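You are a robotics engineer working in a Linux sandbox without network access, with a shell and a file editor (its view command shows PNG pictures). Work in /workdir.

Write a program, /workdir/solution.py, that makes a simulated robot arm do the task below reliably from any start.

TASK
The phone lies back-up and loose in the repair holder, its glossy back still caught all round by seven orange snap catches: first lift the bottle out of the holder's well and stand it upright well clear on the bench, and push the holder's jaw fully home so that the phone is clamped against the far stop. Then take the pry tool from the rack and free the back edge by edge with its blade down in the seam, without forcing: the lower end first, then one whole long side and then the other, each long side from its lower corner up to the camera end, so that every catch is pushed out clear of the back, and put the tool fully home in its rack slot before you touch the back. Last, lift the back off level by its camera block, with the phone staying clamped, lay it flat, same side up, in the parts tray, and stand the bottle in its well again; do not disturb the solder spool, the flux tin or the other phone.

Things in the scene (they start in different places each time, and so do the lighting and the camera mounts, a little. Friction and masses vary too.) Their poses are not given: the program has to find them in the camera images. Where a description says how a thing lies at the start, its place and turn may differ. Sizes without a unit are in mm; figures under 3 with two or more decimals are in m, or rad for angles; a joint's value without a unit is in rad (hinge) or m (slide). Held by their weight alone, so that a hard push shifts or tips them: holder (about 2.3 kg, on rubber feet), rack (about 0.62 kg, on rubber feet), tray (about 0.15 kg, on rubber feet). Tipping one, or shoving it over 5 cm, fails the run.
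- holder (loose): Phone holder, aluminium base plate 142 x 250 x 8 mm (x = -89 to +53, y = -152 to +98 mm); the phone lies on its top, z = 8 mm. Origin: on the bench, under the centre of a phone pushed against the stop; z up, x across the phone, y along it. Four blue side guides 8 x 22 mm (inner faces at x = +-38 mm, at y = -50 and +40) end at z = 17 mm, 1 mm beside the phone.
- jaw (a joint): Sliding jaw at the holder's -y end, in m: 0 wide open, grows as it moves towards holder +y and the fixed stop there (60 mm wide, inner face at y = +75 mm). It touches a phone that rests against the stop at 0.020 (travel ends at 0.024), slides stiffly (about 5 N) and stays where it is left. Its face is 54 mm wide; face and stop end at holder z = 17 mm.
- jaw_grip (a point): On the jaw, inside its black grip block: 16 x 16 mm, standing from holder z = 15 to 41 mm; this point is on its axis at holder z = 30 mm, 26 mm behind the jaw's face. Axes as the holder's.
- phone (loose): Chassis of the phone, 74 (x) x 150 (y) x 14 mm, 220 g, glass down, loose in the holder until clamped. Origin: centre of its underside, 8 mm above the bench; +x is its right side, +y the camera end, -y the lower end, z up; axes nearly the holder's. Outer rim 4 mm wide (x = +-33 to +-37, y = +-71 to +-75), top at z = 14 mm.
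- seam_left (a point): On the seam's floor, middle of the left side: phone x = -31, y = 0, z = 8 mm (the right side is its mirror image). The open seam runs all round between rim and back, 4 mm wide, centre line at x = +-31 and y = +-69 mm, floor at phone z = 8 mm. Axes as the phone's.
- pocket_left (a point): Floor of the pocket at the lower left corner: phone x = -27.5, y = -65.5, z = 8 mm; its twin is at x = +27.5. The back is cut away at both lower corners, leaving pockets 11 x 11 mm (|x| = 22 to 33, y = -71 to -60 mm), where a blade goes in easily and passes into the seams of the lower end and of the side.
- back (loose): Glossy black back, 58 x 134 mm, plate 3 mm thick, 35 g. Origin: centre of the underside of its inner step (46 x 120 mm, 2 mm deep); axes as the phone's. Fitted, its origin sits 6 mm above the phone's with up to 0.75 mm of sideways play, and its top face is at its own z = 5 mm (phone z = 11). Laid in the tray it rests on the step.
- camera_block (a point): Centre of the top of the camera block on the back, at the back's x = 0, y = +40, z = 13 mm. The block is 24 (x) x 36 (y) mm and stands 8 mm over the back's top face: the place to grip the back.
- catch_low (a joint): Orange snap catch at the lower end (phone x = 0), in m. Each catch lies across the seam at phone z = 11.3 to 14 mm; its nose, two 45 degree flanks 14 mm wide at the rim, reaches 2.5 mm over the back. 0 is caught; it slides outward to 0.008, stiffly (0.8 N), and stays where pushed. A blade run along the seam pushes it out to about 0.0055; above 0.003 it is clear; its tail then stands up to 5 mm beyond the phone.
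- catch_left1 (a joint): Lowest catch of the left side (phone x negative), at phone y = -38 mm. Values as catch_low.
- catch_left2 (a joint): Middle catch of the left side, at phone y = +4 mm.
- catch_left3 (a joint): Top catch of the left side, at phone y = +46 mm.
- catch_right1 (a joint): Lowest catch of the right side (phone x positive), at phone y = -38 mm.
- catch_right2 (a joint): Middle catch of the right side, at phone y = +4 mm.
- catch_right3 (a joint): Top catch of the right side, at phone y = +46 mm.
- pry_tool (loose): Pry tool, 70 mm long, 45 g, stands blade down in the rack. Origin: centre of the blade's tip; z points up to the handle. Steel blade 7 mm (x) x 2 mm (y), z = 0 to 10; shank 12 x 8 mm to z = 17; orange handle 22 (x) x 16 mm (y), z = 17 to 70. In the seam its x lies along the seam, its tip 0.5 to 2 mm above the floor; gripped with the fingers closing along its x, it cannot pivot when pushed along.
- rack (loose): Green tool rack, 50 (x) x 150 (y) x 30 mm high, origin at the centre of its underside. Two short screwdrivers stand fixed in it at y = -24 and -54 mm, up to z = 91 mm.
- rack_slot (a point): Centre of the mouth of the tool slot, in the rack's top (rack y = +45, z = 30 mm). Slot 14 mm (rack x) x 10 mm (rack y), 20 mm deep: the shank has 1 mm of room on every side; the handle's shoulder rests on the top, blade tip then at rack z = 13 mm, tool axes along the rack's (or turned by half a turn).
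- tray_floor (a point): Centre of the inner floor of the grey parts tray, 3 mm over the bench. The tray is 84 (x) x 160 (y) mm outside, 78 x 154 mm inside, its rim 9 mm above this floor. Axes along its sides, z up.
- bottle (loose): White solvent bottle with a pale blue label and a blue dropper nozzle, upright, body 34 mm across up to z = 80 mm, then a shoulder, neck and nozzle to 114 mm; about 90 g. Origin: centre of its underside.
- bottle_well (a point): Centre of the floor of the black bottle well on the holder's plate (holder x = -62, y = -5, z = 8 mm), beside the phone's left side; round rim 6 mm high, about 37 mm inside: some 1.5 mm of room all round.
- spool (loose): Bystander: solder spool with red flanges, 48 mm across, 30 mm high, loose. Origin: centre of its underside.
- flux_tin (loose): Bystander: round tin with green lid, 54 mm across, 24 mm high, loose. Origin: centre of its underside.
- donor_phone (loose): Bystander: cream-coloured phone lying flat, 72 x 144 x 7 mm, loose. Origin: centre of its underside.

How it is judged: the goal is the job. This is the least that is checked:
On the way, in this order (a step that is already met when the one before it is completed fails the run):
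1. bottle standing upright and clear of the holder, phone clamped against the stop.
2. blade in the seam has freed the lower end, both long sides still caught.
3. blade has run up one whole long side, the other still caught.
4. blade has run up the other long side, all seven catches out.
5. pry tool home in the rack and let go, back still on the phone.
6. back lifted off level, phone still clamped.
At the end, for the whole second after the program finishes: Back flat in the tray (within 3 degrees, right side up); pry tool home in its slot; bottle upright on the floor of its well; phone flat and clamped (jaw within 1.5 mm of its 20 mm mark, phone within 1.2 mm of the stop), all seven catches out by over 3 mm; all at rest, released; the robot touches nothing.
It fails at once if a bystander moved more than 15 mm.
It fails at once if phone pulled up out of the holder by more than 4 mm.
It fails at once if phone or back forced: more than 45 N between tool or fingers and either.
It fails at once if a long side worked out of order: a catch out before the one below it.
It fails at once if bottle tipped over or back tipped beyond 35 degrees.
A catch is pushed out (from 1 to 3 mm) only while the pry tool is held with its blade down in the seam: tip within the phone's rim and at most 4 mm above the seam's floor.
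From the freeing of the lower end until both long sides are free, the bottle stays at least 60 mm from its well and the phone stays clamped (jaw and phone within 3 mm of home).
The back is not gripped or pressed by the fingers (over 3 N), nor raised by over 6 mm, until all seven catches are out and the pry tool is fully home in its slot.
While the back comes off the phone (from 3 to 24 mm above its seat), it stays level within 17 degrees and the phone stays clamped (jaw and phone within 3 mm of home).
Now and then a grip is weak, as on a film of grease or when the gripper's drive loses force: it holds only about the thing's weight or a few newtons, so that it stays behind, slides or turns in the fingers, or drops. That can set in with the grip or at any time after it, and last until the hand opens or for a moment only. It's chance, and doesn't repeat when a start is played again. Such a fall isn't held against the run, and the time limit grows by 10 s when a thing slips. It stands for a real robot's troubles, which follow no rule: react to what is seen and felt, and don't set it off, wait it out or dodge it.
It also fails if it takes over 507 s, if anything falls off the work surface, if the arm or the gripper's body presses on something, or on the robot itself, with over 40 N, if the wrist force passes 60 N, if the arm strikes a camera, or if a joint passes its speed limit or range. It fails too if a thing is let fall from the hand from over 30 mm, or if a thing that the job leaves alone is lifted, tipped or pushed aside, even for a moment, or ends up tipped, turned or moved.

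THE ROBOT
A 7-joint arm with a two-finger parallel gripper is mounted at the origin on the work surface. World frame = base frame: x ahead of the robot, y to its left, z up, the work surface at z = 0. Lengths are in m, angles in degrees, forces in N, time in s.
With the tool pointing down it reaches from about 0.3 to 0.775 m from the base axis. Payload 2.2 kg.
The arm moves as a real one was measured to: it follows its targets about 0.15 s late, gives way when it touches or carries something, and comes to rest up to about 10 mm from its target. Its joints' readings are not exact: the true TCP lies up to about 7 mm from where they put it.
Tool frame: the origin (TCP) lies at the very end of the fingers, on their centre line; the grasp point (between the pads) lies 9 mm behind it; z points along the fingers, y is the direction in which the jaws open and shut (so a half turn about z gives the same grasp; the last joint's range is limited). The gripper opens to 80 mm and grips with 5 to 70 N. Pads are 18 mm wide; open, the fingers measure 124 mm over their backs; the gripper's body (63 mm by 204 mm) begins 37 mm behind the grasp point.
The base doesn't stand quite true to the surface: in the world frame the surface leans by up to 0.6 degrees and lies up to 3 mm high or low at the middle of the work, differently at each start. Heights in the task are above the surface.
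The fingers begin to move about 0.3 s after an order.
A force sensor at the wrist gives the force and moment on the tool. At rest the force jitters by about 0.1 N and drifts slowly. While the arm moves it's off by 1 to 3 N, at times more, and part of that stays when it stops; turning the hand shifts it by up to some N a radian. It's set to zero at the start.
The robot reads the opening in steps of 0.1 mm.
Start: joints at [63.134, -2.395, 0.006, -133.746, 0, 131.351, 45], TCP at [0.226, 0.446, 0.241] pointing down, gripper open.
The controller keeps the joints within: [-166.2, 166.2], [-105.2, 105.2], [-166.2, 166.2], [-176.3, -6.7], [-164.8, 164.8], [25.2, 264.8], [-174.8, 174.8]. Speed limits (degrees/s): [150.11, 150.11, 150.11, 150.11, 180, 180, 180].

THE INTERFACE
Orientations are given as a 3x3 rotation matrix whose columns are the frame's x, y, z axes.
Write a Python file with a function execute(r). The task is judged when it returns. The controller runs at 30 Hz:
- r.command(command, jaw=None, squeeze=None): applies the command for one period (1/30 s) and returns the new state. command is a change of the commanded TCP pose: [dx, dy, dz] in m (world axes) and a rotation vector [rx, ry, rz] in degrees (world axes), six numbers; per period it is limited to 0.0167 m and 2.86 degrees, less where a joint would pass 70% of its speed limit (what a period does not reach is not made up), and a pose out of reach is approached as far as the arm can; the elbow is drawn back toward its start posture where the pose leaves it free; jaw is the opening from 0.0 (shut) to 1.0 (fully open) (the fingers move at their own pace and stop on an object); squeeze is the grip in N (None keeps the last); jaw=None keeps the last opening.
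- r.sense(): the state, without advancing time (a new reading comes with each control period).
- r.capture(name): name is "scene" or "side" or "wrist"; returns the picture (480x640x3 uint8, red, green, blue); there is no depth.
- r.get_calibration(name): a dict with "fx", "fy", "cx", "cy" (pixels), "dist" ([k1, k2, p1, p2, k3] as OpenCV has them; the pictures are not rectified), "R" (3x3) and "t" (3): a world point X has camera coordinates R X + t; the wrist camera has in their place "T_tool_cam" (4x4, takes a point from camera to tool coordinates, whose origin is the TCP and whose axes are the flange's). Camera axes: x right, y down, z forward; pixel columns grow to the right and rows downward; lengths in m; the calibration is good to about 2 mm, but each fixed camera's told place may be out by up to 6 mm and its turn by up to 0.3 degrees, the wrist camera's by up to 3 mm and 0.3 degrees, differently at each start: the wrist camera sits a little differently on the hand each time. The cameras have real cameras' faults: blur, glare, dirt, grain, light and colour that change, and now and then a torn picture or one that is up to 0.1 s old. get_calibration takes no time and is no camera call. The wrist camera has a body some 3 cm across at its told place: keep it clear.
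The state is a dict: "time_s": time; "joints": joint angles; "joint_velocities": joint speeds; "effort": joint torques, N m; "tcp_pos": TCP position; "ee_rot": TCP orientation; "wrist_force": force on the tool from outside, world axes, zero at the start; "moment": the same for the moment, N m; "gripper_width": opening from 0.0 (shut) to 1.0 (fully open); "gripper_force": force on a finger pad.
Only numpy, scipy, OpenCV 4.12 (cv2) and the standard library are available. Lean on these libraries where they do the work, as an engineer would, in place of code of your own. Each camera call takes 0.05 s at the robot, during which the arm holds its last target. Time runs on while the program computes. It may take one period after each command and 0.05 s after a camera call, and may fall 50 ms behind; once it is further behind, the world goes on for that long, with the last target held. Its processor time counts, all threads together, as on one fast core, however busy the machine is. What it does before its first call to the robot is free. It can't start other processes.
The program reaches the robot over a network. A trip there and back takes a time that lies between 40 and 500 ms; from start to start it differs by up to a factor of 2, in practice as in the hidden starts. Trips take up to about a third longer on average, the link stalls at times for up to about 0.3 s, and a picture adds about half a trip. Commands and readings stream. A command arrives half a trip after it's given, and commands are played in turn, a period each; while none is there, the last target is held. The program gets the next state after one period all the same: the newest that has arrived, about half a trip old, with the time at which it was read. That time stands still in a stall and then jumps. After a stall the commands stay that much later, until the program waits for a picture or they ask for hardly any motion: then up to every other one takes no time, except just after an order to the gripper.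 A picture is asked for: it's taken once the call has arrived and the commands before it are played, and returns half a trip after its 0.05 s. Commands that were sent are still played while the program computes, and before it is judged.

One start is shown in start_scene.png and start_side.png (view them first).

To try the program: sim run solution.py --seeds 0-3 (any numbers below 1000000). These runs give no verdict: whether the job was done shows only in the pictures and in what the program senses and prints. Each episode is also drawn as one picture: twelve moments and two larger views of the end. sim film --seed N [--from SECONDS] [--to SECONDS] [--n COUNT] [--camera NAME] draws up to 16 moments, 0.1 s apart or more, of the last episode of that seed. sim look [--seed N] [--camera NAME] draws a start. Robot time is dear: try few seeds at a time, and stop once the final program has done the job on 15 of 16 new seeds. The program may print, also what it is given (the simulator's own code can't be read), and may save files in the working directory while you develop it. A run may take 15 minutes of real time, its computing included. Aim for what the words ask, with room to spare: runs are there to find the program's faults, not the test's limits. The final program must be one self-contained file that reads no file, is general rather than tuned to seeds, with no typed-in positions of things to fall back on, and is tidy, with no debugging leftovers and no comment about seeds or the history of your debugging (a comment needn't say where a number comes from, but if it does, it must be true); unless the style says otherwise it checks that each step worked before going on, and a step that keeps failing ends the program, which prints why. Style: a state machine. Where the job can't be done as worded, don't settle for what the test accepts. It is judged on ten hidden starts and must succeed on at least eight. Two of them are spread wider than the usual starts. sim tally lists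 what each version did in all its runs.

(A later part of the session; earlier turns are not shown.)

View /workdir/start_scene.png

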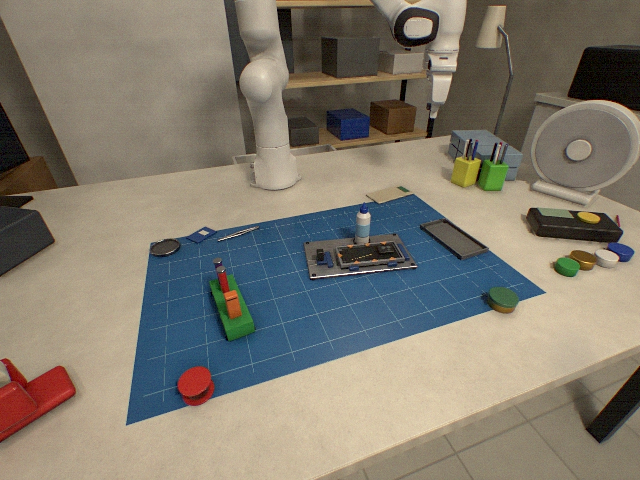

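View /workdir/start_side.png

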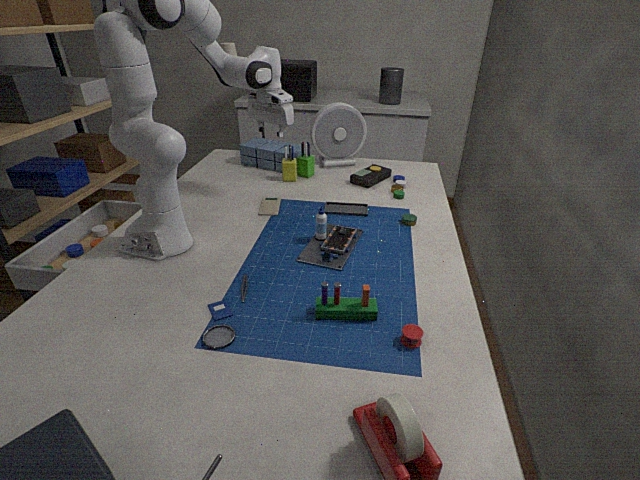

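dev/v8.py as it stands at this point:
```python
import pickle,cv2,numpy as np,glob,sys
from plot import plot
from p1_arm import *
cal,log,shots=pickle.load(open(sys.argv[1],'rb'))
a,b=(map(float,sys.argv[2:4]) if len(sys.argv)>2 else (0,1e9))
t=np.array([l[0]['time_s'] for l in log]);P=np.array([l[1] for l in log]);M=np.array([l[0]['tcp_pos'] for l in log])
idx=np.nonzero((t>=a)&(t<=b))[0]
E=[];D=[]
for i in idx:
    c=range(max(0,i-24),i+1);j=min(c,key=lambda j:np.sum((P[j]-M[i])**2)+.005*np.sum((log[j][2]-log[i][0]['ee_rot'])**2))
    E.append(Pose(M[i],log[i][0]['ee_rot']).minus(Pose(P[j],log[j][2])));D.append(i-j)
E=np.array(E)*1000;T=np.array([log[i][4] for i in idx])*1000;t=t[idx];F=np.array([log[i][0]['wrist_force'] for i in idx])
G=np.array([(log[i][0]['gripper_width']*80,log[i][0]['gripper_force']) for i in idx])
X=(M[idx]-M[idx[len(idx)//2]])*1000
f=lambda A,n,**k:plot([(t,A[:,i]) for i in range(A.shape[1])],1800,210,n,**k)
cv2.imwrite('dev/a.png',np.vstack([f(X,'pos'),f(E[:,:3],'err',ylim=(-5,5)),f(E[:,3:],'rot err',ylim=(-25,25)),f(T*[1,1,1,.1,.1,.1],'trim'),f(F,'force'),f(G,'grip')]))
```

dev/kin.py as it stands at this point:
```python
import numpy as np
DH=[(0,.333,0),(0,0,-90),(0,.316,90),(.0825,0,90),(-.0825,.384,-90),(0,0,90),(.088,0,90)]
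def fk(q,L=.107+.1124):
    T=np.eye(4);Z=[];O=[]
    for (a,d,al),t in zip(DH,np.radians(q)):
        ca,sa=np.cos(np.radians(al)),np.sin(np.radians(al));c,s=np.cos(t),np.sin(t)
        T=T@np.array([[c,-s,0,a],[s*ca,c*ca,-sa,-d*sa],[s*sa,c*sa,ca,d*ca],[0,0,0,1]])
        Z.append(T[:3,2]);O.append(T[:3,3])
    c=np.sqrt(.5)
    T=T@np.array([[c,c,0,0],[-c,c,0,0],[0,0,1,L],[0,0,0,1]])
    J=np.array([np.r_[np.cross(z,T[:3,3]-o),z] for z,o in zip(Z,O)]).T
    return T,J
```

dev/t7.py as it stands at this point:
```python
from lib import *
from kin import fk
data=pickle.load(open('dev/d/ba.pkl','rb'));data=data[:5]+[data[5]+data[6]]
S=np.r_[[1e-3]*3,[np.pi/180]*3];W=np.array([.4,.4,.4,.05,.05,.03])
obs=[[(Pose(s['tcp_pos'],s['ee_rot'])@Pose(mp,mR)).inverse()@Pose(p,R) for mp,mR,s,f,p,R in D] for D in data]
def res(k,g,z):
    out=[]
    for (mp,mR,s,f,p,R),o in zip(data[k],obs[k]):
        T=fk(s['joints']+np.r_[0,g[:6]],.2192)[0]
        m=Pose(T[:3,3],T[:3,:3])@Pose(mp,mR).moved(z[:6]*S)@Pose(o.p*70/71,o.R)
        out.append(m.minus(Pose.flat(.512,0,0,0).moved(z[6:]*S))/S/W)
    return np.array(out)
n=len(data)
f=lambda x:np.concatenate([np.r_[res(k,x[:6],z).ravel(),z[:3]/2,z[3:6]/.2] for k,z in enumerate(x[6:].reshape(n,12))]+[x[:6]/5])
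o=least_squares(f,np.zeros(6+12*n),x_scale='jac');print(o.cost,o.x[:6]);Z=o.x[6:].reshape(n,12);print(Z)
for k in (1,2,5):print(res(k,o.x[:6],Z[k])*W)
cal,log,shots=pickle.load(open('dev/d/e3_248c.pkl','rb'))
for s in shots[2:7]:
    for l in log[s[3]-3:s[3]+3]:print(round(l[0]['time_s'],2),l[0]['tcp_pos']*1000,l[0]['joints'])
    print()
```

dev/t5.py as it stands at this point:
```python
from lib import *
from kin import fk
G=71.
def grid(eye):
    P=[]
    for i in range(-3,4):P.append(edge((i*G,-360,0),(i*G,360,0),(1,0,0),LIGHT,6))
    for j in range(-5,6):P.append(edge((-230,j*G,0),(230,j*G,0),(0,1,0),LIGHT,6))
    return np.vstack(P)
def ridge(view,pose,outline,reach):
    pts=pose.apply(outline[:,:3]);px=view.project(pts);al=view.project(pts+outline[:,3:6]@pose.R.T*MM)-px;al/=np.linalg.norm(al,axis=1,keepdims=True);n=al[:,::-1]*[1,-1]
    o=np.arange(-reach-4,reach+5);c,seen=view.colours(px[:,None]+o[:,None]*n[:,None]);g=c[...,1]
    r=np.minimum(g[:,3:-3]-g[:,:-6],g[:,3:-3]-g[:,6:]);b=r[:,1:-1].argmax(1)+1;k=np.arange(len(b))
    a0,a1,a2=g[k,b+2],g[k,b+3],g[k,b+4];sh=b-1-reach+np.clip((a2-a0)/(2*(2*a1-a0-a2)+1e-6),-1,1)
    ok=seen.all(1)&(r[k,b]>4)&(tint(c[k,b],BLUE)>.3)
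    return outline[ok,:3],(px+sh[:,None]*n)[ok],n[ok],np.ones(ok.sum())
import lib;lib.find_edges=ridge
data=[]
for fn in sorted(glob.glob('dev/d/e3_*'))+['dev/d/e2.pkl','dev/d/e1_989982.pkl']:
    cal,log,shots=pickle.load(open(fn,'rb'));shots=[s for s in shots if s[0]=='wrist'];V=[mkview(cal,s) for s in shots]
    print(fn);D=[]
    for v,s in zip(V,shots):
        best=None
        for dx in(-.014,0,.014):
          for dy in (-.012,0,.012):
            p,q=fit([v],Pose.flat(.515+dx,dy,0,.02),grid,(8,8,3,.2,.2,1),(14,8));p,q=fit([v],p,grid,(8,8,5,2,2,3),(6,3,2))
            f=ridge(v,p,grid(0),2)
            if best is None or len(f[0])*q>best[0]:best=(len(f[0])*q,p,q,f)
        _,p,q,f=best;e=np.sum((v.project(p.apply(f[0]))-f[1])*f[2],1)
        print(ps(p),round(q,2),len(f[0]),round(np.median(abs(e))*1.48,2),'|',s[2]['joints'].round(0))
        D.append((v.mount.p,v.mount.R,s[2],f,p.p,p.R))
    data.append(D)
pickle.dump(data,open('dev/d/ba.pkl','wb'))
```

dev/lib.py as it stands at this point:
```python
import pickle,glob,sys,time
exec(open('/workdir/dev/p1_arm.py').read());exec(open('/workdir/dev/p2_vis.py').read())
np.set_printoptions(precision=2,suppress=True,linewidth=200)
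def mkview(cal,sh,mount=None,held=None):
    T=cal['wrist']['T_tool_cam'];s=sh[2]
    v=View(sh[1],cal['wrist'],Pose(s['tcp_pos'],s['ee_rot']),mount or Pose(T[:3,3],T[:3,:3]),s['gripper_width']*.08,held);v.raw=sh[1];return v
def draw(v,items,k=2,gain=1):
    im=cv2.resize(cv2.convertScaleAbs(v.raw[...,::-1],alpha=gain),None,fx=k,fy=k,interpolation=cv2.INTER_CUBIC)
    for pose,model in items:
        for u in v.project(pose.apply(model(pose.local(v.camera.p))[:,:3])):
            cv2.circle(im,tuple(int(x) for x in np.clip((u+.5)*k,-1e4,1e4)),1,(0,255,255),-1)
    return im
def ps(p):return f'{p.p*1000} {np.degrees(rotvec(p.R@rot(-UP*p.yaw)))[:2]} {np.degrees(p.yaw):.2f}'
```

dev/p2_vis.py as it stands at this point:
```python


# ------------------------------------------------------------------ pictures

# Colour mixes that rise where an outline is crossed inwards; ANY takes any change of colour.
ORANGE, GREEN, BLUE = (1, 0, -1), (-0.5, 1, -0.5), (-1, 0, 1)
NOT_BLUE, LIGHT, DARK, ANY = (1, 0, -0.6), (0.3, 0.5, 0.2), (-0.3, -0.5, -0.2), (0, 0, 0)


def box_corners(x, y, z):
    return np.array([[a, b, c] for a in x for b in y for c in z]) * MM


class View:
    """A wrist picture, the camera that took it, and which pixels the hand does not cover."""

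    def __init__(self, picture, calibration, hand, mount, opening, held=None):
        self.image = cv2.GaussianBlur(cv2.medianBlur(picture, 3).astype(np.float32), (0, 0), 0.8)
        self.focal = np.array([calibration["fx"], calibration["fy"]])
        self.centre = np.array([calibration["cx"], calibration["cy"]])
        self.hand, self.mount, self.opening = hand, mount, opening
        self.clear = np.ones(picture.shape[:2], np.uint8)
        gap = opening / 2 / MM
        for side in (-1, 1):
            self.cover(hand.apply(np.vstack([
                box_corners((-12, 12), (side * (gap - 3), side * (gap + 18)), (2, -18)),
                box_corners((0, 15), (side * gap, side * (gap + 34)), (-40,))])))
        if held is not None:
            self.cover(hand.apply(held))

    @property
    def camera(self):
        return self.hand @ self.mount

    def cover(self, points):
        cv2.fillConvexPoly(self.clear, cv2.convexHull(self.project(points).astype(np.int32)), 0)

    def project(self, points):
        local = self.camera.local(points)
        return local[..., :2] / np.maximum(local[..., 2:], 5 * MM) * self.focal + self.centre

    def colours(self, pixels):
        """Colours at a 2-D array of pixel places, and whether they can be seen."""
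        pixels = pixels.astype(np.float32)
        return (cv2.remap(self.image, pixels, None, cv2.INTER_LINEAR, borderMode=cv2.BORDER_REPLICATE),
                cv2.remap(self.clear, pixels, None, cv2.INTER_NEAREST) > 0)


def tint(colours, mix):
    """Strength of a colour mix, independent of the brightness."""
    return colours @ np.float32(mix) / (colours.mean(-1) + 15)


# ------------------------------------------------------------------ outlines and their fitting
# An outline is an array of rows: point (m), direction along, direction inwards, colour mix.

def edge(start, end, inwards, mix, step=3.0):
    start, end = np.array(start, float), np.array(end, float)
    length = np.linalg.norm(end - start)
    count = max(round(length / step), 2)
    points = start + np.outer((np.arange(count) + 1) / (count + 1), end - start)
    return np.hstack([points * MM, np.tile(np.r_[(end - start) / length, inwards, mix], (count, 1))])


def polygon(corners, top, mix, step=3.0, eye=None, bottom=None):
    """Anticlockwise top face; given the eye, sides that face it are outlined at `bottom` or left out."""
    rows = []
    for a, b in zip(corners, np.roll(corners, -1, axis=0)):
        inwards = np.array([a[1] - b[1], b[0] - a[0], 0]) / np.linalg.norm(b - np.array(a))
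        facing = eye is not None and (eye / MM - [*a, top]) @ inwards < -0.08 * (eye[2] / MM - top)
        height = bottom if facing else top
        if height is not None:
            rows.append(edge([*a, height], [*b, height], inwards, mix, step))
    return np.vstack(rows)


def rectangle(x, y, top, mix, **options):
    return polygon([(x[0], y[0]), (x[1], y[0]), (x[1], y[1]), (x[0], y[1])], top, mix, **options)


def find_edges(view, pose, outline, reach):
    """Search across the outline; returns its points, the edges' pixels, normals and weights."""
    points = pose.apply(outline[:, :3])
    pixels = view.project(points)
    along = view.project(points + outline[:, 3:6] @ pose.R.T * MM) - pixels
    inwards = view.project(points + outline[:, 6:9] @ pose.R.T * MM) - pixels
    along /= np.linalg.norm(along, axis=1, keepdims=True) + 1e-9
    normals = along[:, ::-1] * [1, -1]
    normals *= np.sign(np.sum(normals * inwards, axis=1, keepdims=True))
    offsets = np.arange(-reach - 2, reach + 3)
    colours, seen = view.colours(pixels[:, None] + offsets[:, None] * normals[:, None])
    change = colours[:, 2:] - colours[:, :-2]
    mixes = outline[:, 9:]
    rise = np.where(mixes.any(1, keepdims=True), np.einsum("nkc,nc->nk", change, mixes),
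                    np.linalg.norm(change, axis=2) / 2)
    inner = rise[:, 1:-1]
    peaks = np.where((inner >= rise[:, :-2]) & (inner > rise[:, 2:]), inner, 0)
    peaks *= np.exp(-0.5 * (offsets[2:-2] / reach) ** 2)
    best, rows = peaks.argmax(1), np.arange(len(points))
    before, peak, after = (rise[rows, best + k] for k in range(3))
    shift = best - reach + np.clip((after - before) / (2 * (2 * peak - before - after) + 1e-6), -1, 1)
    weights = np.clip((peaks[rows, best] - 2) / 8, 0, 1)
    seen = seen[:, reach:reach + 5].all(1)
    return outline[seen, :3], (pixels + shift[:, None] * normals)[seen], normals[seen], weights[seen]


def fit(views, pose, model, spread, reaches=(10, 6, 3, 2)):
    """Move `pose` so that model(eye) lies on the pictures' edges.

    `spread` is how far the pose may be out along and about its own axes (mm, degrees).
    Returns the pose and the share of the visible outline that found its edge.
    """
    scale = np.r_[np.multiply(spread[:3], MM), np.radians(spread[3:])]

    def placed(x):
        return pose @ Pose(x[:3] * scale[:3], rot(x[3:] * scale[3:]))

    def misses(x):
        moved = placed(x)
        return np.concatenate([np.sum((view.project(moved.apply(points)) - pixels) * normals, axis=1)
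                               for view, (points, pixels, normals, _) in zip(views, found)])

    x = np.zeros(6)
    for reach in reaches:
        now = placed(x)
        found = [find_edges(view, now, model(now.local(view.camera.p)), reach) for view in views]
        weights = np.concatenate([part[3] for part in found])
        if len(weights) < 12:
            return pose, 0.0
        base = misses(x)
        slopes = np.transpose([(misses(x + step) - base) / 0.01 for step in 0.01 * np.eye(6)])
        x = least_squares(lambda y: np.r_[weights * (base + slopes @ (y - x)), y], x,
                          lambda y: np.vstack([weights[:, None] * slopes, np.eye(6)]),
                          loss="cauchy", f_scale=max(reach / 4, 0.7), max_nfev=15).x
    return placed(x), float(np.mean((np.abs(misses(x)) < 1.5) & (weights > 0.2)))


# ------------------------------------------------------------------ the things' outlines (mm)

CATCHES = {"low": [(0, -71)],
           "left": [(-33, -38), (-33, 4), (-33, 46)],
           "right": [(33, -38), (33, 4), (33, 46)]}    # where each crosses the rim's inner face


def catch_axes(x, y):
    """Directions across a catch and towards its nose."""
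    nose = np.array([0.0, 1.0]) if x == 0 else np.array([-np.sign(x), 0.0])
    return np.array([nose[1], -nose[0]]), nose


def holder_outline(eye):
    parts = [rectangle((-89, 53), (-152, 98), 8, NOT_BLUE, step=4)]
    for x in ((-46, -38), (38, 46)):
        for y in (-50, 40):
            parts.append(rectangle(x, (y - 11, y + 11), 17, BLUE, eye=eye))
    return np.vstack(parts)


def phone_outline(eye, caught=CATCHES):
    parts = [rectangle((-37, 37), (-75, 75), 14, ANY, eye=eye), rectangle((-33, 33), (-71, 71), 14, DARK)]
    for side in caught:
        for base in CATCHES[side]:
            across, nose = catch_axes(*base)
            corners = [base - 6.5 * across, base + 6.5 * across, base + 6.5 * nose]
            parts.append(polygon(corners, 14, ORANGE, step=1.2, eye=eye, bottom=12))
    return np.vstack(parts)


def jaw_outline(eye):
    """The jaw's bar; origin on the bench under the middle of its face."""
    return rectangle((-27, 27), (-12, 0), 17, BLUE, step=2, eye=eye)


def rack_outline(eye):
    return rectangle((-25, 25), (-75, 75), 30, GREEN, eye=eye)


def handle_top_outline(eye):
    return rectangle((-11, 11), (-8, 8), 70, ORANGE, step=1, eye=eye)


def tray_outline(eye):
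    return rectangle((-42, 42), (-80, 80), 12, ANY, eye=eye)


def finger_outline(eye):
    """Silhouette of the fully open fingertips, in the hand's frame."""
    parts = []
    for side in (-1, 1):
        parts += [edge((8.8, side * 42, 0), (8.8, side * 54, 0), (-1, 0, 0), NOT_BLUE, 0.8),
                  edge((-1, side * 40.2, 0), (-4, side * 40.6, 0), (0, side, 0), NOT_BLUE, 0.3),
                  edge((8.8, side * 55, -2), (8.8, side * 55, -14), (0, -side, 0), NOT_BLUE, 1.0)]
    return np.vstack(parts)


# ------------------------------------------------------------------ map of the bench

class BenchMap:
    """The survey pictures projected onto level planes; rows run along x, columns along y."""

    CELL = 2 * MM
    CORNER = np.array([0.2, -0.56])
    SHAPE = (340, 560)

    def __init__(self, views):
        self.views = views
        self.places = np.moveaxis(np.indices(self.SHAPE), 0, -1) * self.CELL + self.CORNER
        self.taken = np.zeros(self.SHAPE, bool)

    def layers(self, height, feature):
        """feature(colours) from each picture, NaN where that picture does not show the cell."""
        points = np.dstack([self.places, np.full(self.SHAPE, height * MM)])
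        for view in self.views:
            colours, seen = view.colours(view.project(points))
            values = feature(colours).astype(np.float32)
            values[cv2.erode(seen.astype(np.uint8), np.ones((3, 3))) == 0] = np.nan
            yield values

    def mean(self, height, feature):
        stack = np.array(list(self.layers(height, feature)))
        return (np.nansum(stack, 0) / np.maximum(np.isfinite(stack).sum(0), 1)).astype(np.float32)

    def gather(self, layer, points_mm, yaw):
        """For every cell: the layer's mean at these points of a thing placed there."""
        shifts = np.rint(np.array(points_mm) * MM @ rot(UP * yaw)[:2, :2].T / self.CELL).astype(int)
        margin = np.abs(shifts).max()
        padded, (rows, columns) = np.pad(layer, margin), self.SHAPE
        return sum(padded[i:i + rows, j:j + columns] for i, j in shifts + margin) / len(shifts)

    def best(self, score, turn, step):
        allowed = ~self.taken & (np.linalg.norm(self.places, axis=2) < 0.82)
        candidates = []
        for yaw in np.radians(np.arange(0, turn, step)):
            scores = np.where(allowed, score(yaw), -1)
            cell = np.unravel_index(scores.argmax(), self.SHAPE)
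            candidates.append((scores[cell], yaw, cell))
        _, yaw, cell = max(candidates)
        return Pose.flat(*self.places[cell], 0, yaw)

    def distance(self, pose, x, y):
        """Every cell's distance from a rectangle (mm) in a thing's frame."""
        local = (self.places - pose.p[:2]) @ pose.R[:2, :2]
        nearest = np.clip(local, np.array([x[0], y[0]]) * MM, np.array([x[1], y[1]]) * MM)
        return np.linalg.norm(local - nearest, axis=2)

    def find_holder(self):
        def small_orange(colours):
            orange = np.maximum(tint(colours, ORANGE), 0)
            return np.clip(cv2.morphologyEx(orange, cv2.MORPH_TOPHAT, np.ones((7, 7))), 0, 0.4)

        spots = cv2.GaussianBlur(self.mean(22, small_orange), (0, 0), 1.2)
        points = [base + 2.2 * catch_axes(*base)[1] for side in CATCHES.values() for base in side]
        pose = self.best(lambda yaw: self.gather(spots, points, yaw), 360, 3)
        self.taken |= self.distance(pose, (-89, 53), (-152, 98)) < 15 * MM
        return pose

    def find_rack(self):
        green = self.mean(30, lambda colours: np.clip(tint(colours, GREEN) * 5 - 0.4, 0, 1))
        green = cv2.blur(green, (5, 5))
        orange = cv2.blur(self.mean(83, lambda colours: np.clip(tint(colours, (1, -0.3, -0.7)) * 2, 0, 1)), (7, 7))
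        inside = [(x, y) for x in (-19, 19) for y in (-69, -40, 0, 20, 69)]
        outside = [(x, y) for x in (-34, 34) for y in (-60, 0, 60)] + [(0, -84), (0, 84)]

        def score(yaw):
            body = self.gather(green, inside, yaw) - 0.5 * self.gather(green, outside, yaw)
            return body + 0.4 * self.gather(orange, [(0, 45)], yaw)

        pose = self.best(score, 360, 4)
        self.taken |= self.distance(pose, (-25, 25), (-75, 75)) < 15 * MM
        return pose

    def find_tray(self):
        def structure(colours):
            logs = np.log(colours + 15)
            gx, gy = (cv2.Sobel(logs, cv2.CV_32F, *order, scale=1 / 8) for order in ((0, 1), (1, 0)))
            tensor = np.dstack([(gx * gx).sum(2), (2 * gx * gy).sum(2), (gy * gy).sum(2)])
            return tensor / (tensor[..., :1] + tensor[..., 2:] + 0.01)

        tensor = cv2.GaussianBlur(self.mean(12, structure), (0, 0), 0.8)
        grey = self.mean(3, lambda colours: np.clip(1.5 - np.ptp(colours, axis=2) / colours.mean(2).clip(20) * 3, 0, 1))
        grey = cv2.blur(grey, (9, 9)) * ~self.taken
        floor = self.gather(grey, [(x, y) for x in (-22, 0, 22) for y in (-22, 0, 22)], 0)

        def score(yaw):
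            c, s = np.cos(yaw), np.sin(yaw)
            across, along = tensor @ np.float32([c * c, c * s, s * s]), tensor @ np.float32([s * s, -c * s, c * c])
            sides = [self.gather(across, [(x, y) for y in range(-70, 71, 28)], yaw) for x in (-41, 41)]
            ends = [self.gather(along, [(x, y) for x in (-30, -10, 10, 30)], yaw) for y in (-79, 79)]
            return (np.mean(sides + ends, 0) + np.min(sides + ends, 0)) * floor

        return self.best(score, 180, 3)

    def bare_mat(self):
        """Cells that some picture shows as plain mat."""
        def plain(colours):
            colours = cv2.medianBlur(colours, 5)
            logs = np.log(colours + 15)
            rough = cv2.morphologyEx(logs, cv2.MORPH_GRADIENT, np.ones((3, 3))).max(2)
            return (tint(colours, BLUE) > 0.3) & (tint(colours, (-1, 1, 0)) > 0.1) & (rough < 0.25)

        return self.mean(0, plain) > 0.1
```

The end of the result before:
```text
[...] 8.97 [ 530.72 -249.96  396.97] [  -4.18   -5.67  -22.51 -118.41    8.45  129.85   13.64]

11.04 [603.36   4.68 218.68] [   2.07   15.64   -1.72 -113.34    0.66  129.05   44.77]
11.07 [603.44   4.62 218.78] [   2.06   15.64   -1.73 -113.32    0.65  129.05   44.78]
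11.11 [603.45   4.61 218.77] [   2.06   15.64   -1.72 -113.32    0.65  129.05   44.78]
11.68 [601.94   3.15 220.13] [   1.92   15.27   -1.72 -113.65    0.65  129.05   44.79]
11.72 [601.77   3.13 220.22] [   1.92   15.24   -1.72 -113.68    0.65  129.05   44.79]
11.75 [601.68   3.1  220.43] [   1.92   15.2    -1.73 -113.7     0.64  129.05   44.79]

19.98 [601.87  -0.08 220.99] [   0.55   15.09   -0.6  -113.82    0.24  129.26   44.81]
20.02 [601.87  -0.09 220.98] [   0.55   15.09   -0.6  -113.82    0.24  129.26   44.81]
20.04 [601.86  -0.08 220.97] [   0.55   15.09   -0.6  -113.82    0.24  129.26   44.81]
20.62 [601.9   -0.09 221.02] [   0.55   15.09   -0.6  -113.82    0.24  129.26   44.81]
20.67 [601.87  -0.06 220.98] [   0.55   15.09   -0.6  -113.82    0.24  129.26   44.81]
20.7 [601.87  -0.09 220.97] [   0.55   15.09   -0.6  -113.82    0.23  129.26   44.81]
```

```bash
cd /workdir && cat > dev/e4b.py <<'E'
def execute(r):
    a=Arm(r);a.friction*=.93
    def shot():
        a.wait(.5);a.trim_axes=np.zeros((6,6));a.wait(1.0);r.capture('wrist');a.trim_axes=np.eye(6)
    for x,y,z,yaw,pitch,roll in [(.53,.27,.36,0,-.34,0),(.45,.3,.2,0,0,0),(.62,.25,.17,1.5,0,0),(.7,0,.2,0,0,0),(.55,0,.36,0,-.34,0),(.47,0,.17,0,0,0),(.47,0,.17,1.5,0,0),(.47,0,.17,-1.5,0,0),(.5,-.05,.25,0,0,.4),(.53,-.27,.36,0,-.34,0),(.48,-.28,.18,0,0,0),(.64,-.22,.18,1.2,0,0),(.6,0,.17,0,.3,0),(.6,0,.17,0,0,-.4)]:
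        a.move(Pose([x,y,z],rot([roll,pitch,0])@hand_down(yaw)),.3);shot()
    a.move(Pose([.6,0,.2],hand_down(.3)));a.wait(2)
    for d,sp,w in (((0,0,-.04),.025,1.5),((0,0,.0012),.01,1.5),((.003,0,0),.01,1.5),((-.04,.125,0),.02,1)):
        a.move(Pose(a.goal.p+d,a.goal.R),sp);a.wait(w)
E
(cat dev/p1_arm.py dev/e4b.py; echo "_NAME='e4'"; cat dev/rec.py) > dev/run.py; sim run dev/run.py --seeds 2,11 
sed -i "s#sorted(glob.glob('dev/d/e3_\*'))+\['dev/d/e2.pkl','dev/d/e1_989982.pkl'\]#sorted(glob.glob('dev/d/e4_*'))#; s/G=71./G=70./" dev/t5.py; python3 dev/t5.py; ls dev/d;  python3 dev/v8.py $(ls dev/d/e4_*|head -1) 45 100
```

View /workdir/dev/a.png

```text
seed 2: ran (74.16 s, 0.05 s of it while the program computed)
  peaks (forces smoothed over 0.04 s; joint_speed as a share of its limit): {'wrist_N': 1.8, 'joint_speed': 0.47}
  printed:
    TAG 311b
seed 11: ran (73.94 s, 0.06 s of it while the program computed)
  peaks (forces smoothed over 0.04 s; joint_speed as a share of its limit): {'wrist_N': 1.79, 'joint_speed': 0.47}
  printed:
    TAG 0266
seed 2 drawn, picture: /workdir/pics/film_9_2.png
seed 11 drawn, picture: /workdir/pics/film_9_11.png
2 run
dev/d/e4_0266.pkl
[522.75 -12.49   7.21] [-1.57 -0.97] 1.27 1.0 528 0.11 | [  35.   -2.   -6. -121.  -14.  135.   82.]
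[523.84  -3.86   5.66] [-1.09 -0.84] 1.70 1.0 201 0.11 | [  35.    8.   -1. -128.    0.  135.   79.]
[525.04 -10.97   3.37] [-1.2  -1.29] 1.64 1.0 278 0.11 | [ 19.  30.   4. -99.  -2. 129. -18.]
[511.4  -16.27   0.81] [-1.68 -0.44] 1.52 1.0 231 0.11 | [  5.  33.  -7. -89.   4. 122.  43.]
[512.   -15.68   0.29] [-1.85 -0.46] 1.29 1.0 719 0.1 | [   4.  -12.   -4. -132.   -1.  140.   46.]
[511.49  -5.85   0.  ] [-1.26 -0.44] 1.82 1.0 343 0.09 | [   2.    1.   -2. -142.    0.  143.   45.]
[515.06  -6.07   0.23] [-1.1  -0.82] 1.83 1.0 299 0.1 | [   1.    1.   -1. -143.    0.  143.  -41.]
[511.61  -2.23   0.  ] [-0.86 -0.33] 1.82 1.0 349 0.1 | [   1.    1.   -1. -143.    0.  143.  131.]
[509.08 -11.22  -2.18] [-1.51 -0.67] 1.54 1.0 561 0.1 | [  -8.    0.   -5. -129.   26.  121.   17.]
[500.08 -17.08  -8.  ] [-1.95  0.1 ] 1.23 1.0 541 0.1 | [ -22.   -2.   -6. -121.   13.  135.    8.]
[499.03  -8.71  -6.03] [-1.46  0.04] 1.78 1.0 258 0.09 | [ -27.   12.   -4. -125.    1.  137.   14.]
[505.66 -15.74  -5.07] [-1.61 -0.5 ] 1.60 1.0 280 0.06 | [-24.  31.   5. -96.  -3. 126. -41.]
[511.34 -12.79   0.66] [-1.31 -0.47] 1.64 1.0 340 0.13 | [  1.  29.  -2. -98.   0. 110.  45.]
[511.65 -10.95   2.38] [-1.33 -0.18] 1.62 0.99 327 0.13 | [  13.   21.   -8. -114.  -26.  130.   68.]
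dev/d/e4_311b.pkl
[522.86 -11.01   9.02] [-0.81 -0.96] 1.21 1.0 543 0.1 | [  35.   -2.   -6. -121.  -14.  135.   82.]
[523.76  -3.03   7.61] [-0.33 -0.85] 1.62 1.0 229 0.11 | [  35.    8.   -1. -128.    0.  135.   79.]
[524.02 -10.19   5.75] [-0.52 -1.08] 1.54 1.0 311 0.09 | [ 19.  30.   4. -99.  -2. 129. -18.]
[511.88 -14.99   3.09] [-0.95 -0.41] 1.38 1.0 275 0.09 | [  5.  33.  -7. -89.   4. 122.  43.]
[512.42 -14.24   2.82] [-1.11 -0.46] 1.21 1.0 668 0.1 | [   4.  -12.   -4. -132.   -1.  140.   46.]
[512.05  -5.02   2.73] [-0.56 -0.38] 1.71 1.0 280 0.1 | [   2.    1.   -2. -142.    0.  143.   45.]
[514.59  -5.55   2.78] [-0.45 -0.6 ] 1.71 1.0 245 0.08 | [   1.    1.   -1. -143.    0.  143.  -41.]
[512.44  -2.29   2.63] [-0.29 -0.27] 1.71 1.0 274 0.11 | [   1.    1.   -1. -143.    0.  143.  131.]
[509.55 -10.44   0.65] [-0.81 -0.54] 1.43 1.0 474 0.1 | [  -8.    1.   -5. -129.   26.  121.   17.]
[500.87 -15.61  -4.85] [-1.23  0.12] 1.14 1.0 468 0.11 | [ -22.   -2.   -7. -121.   13.  135.    8.]
[500.18  -7.92  -2.75] [-0.75  0.09] 1.64 1.0 292 0.11 | [ -27.   12.   -4. -125.    1.  137.   14.]
[505.79 -14.61  -2.24] [-1.01 -0.27] 1.46 1.0 215 0.05 | [-24.  31.   5. -96.  -3. 126. -41.]
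[511.99 -11.76   3.1 ] [-0.63 -0.39] 1.50 1.0 325 0.09 | [  1.  29.  -2. -98.   0. 110.  45.]
[512.23  -9.86   4.33] [-0.72 -0.14] 1.51 1.0 342 0.1 | [  13.   21.   -8. -114.  -26.  130.   68.]
ba.pkl
e1_989982.pkl
e2.pkl
e3_027f.pkl
e3_248c.pkl
e3_3d26.pkl
e3_4bfc.pkl
e3_7c01.pkl
e4_0266.pkl
e4_311b.pkl
```

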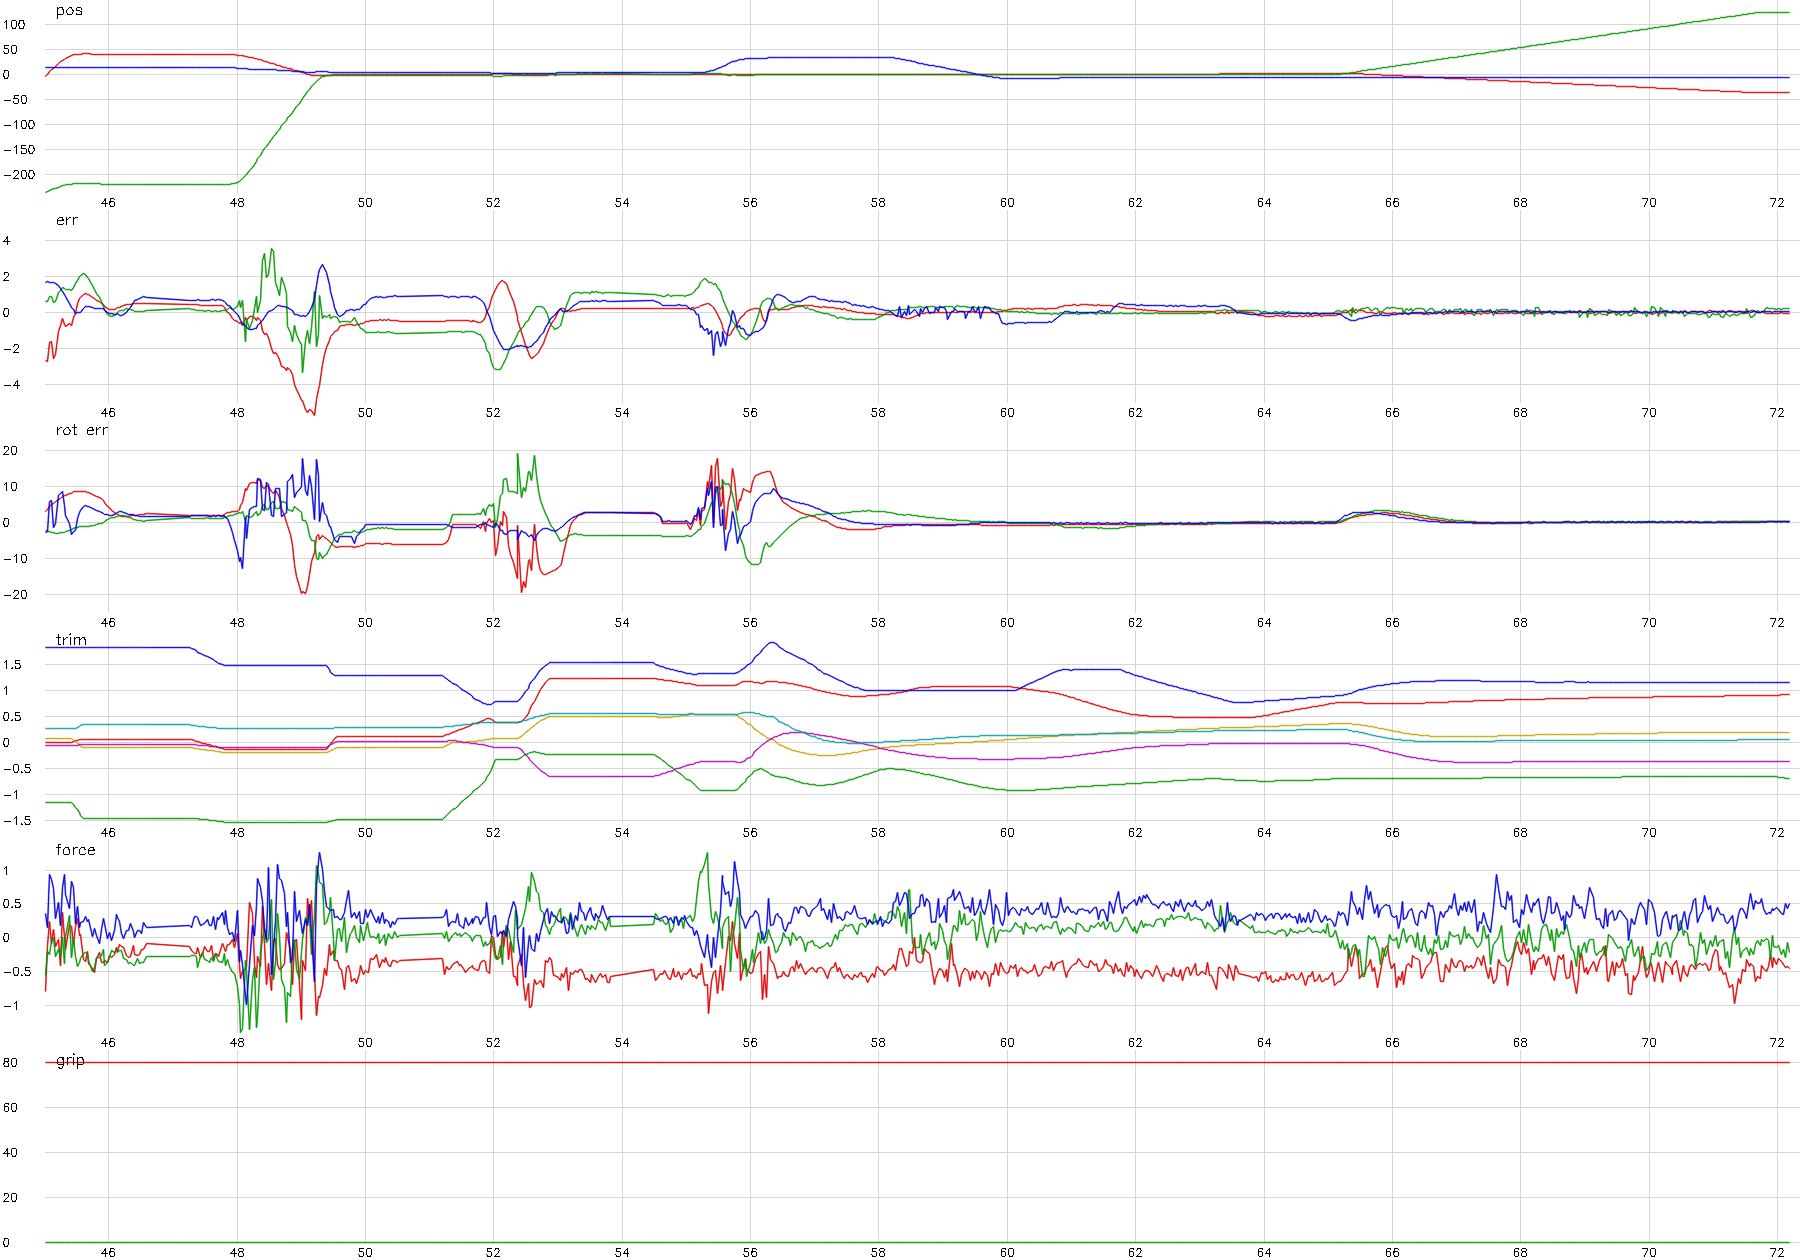

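```bash
cd /workdir && cat > dev/t7.py <<'E'
from lib import *
from kin import fk
data=pickle.load(open('dev/d/ba.pkl','rb'))
S=np.r_[[1e-3]*3,[np.pi/180]*3];W=np.array([.2,.2,.2,.03,.03,.02])
obs=[[(Pose(s['tcp_pos'],s['ee_rot'])@Pose(mp,mR)).inverse()@Pose(p,R) for mp,mR,s,f,p,R in D] for D in data]
def res(k,g,z):
    out=[]
    for (mp,mR,s,f,p,R),o in zip(data[k],obs[k]):
        T=fk(s['joints']+np.r_[0,g[:6]],.2192)[0]
        m=Pose(T[:3,3],T[:3,:3])@Pose(mp,mR).moved(z[:6]*S)@o
        out.append(m.minus(Pose.flat(.512,0,0,0).moved(z[6:]*S))/S/W)
    return np.array(out)
M=[]
for k,fn in enumerate(sorted(glob.glob('dev/d/e4_*'))):
    o=least_squares(lambda x:np.r_[res(k,x[:6],x[6:]).ravel(),x[6:9]/3,x[9:12]/.2],np.zeros(18),x_scale='jac');print(o.cost,o.x[:6],o.x[6:12],o.x[12:]);print(np.std(res(k,o.x[:6],o.x[6:])*W,0),abs(res(k,o.x[:6],o.x[6:])*W).max(0))
    cal,log,shots=pickle.load(open(fn,'rb'))
    mount=Pose(data[k][0][0],data[k][0][1]).moved(o.x[6:12]*S)
    V=[mkview(cal,s,mount) for s in shots]
    for v in V:v.hand=Pose([0,0,0],np.eye(3));v.clear[:]=1
    p,q=fit(V,v.hand,finger_outline,(3,3,3,0,0,.5),(16,8,4,3));print('fingers',ps(p),q)
    O=finger_outline(0);E=[]
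    for v in V:
        f=find_edges(v,v.hand,O,8);E.append(np.sum((f[1]-v.project(f[0]))*f[2],1))
    print(np.median(E,0).round(1))
    M.append(draw(V[4],[(v.hand,finger_outline)],3)[960:,200:])
cv2.imwrite('dev/a.png',np.vstack(M))
E
python3 dev/t7.py
```

View /workdir/dev/a.png

```text
33.25382581249257 [ 0.18  0.2  -0.17  1.29 -0.06  0.99] [ 1.33 -0.52 -0.83  0.29  0.12  0.  ] [-1.99 -0.04 -2.04 -0.21 -0.16 -0.  ]
[0.1  0.15 0.2  0.03 0.03 0.01] [0.19 0.34 0.35 0.08 0.07 0.04]
fingers [-1.66 -0.94 -0.05] [0. 0.] 0.09 0.572463768115942
[ 5.8  6.   5.9  5.7  4.8  5.4  5.1  4.8  4.9  4.9  5.1  6.1  6.7  7.4  7.  -1.  -2.1 -2.9 -3.4 -4.3 -4.7 -4.7 -4.9 -5.  -5.1  1.9  0.9  0.6  0.4  0.8  0.6  0.3  0.4  0.4  0.5  0.2  0.4  6.7  6.7
  6.8  6.7  6.8  6.7  6.7  6.8  6.7  6.4  6.   5.4  5.7  5.7  5.4 -1.3 -2.1 -3.  -3.7 -4.1 -4.3 -4.4 -4.6 -4.7 -4.9  0.6  2.7  1.6  0.4]
21.546236459177287 [ 0.21  0.2  -0.19  1.3  -0.03  0.86] [ 1.26 -0.36 -0.22  0.18  0.06  0.  ] [-2.    0.2  -0.38  0.4  -0.05  0.  ]
[0.09 0.12 0.13 0.02 0.03 0.01] [0.17 0.26 0.28 0.04 0.06 0.03]
fingers [-1.54 -0.98 -0.53] [0. 0.] 0.15 0.5756302521008403
[ 7.2  7.3  7.   6.9  6.7  6.1  6.1  6.   6.   6.6  6.4  6.3  6.2  6.4  6.5 -0.9 -1.9 -2.8 -3.3 -3.8 -4.3 -4.5 -4.7 -4.9 -5.   1.1 -0.  -0.3 -0.2 -0.3 -0.4 -0.3 -0.2 -0.4 -0.3 -0.3 -0.5  7.6  7.1
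  6.4  6.3  6.4  6.5  7.7  7.9  7.4  6.8  7.4  7.3  6.9  7.1  7.   0.3 -0.8 -1.7 -2.8 -3.6 -3.9 -4.  -4.1 -4.1 -4.2  1.2  0.3  0.1  0.3  0.3]
```

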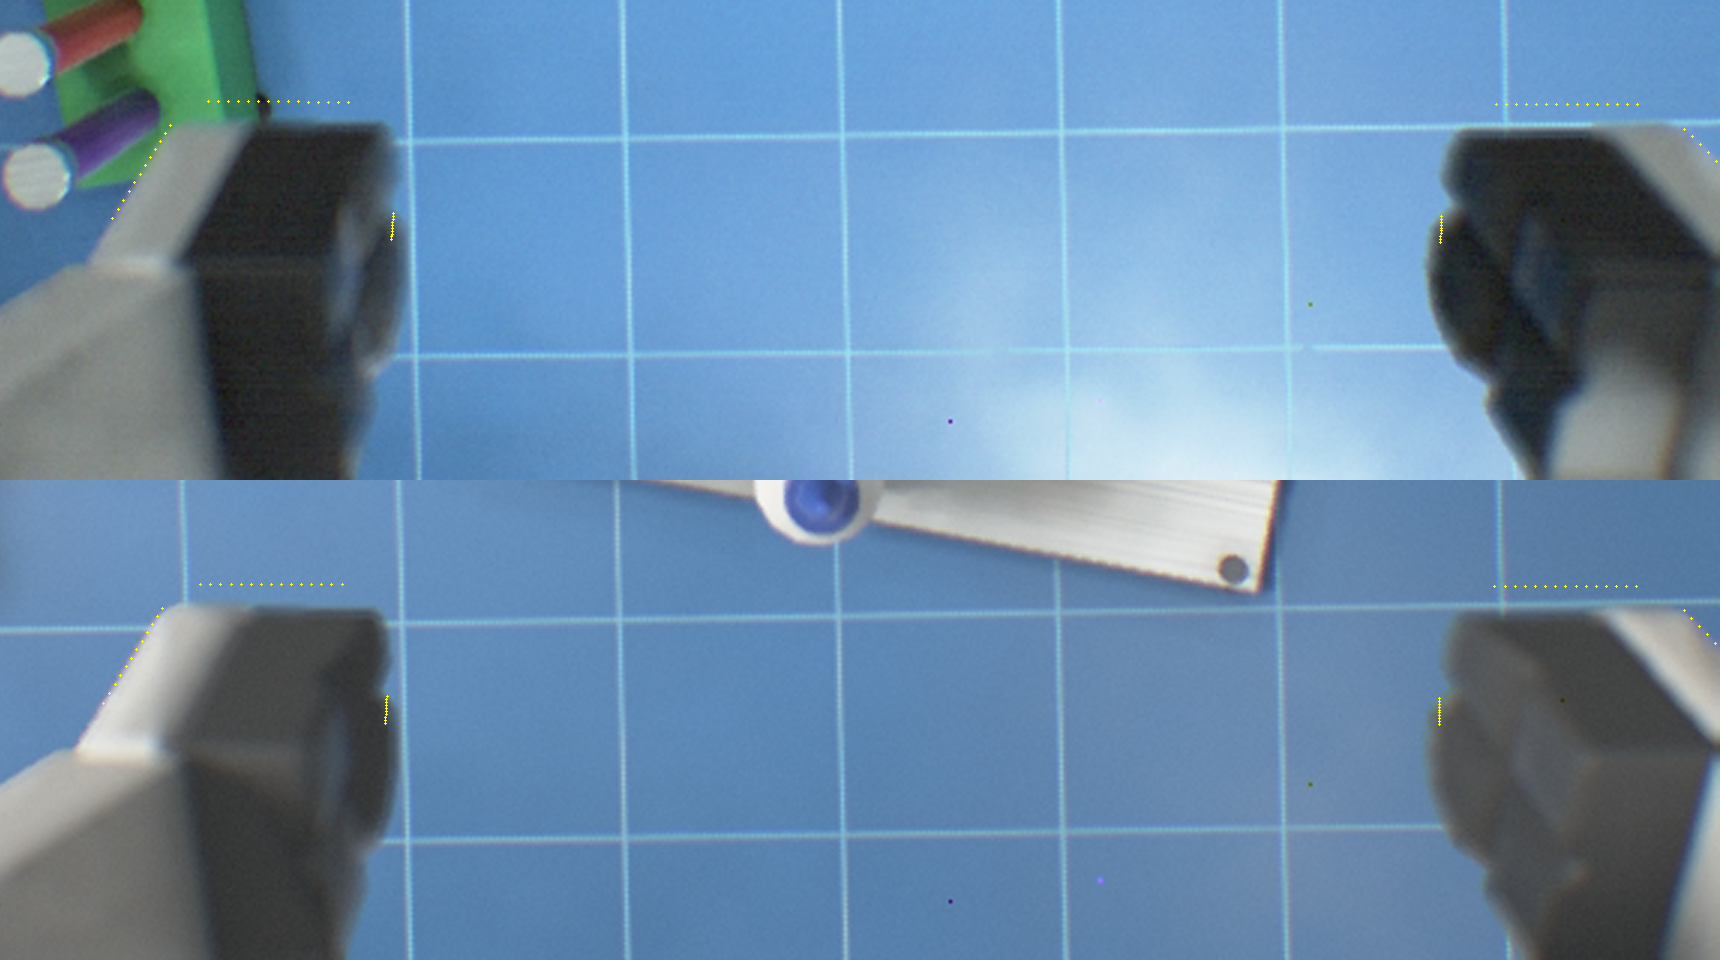

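```bash
cd /workdir && python3 - <<'E'
s=open('dev/p2_vis.py').read()
a=s.index('def finger_outline');b=s.index('# ------------------------------------------------------------------ map')
s=s[:a]+'''def finger_outline(eye):
    """Silhouette of the fully open fingertips before the mat, in the hand's frame."""
    parts, mix = [], (0.5, 0, -1)
    for side in (-1, 1):
        parts += [edge((8.8, side * 42, -2.1), (8.8, side * 53, -2.1), (-1, 0, 0), mix, 0.8),
                  edge((-4, side * 39.7, 0), (-8, side * 40.1, 0), (0, side, 0), mix, 0.3),
                  edge((8.8, side * 54.9, -3), (8.8, side * 54.9, -14), (0, -side, 0), mix, 1.0)]
    return np.vstack(parts)


'''+s[b:]
open('dev/p2_vis.py','w').write(s)
E
python3 dev/t7.py | grep -A2 fingers
cat > dev/t8.py <<'E'
from lib import *
for fn in sorted(glob.glob('dev/d/e[34]_*')):
    cal,log,shots=pickle.load(open(fn,'rb'));V=[mkview(cal,s) for s in shots if s[0]=='wrist'][:5]
    for v in V:v.hand=Pose([0,0,0],np.eye(3));v.clear[:]=1
    print(fn,[(str(p.p*1000),round(q,2)) for p,q in [fit(W,v.hand,finger_outline,(3,3,3,0,0,0),(18,10,5,3)) for W in (V[:3],V[3:],V[1:2])]])
E
python3 dev/t8.py
```

```text
fingers [-0.53  0.15  0.24] [0. 0.] 0.15 0.8757763975155279
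[ 1.2  1.2  1.2  1.2  0.9  1.   0.9  0.8  0.7  1.   1.3  1.   1.1  1.2 -1.  -1.1 -1.2 -1.2 -1.2 -1.3 -1.3 -1.2 -1.3 -1.4 -1.3 -1.4 -1.3  1.2  1.2  1.   1.1  1.   1.3  1.3  1.   1.   0.8  0.7  2.2
  2.3  2.1  2.1  2.1  2.1  2.1  2.2  1.8  1.4  1.1  0.4  0.4  0.2 -0.3 -0.4 -0.5 -0.5 -0.7 -0.9 -1.  -0.8 -0.4 -0.2 -0.1  0.   0.1  1.3  1.3  1.2  1. ]
--
fingers [-0.46  0.13 -0.06] [0. 0.] 0.15 0.7909663865546218
[ 2.   2.   2.   2.   1.7  1.6  1.4  1.3  1.5  1.5  0.8  0.3  0.5  0.8 -0.6 -0.6 -0.6 -0.7 -0.7 -0.8 -0.8 -0.8 -0.8 -0.8 -0.9 -0.9 -1.  -0.2 -0.8 -0.8 -0.9 -0.4 -0.4 -0.4 -0.5 -0.9 -0.5 -0.1  3.
  3.   2.9  2.8  2.7  2.9  2.8  2.8  2.2  2.4  3.2  1.2  1.3  1.2  0.1  0.1 -0.1 -0.2 -0.4 -0.2 -0.2 -0.3 -0.2 -0.1 -0.1  0.3  0.7  0.1  0.1  0.4  0.4]
dev/d/e3_027f.pkl [('[-0.17 -0.8  -0.71]', 0.79), ('[-0.14 -1.01 -1.  ]', 0.66), ('[-0.17 -0.8  -0.79]', 0.69)]
dev/d/e3_248c.pkl [('[0.86 0.53 2.53]', 0.91), ('[1.   0.36 2.2 ]', 0.79), ('[0.96 0.41 2.3 ]', 0.9)]
dev/d/e3_3d26.pkl [('[ 0.59  1.35 -2.33]', 0.89), ('[ 0.97  1.53 -2.92]', 0.79), ('[ 0.63  1.32 -2.42]', 0.95)]
dev/d/e3_4bfc.pkl [('[ 0.37  1.65 -0.77]', 0.99), ('[ 0.47  1.65 -0.98]', 1.0), ('[ 0.37  1.66 -0.81]', 1.0)]
dev/d/e3_7c01.pkl [('[-1.04  1.15 -0.53]', 0.72), ('[-1.03  1.11 -0.61]', 0.72), ('[-1.06  1.15 -0.53]', 0.72)]
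dev/d/e4_0266.pkl [('[-1.87  1.21  0.9 ]', 0.8), ('[-1.98  1.23  1.  ]', 0.68), ('[-1.83  1.27  1.01]', 0.74)]
dev/d/e4_311b.pkl [('[-1.69  0.84  0.15]', 0.68), ('[-1.49  0.76 -0.19]', 0.79), ('[-1.71  0.84  0.26]', 0.8)]
```

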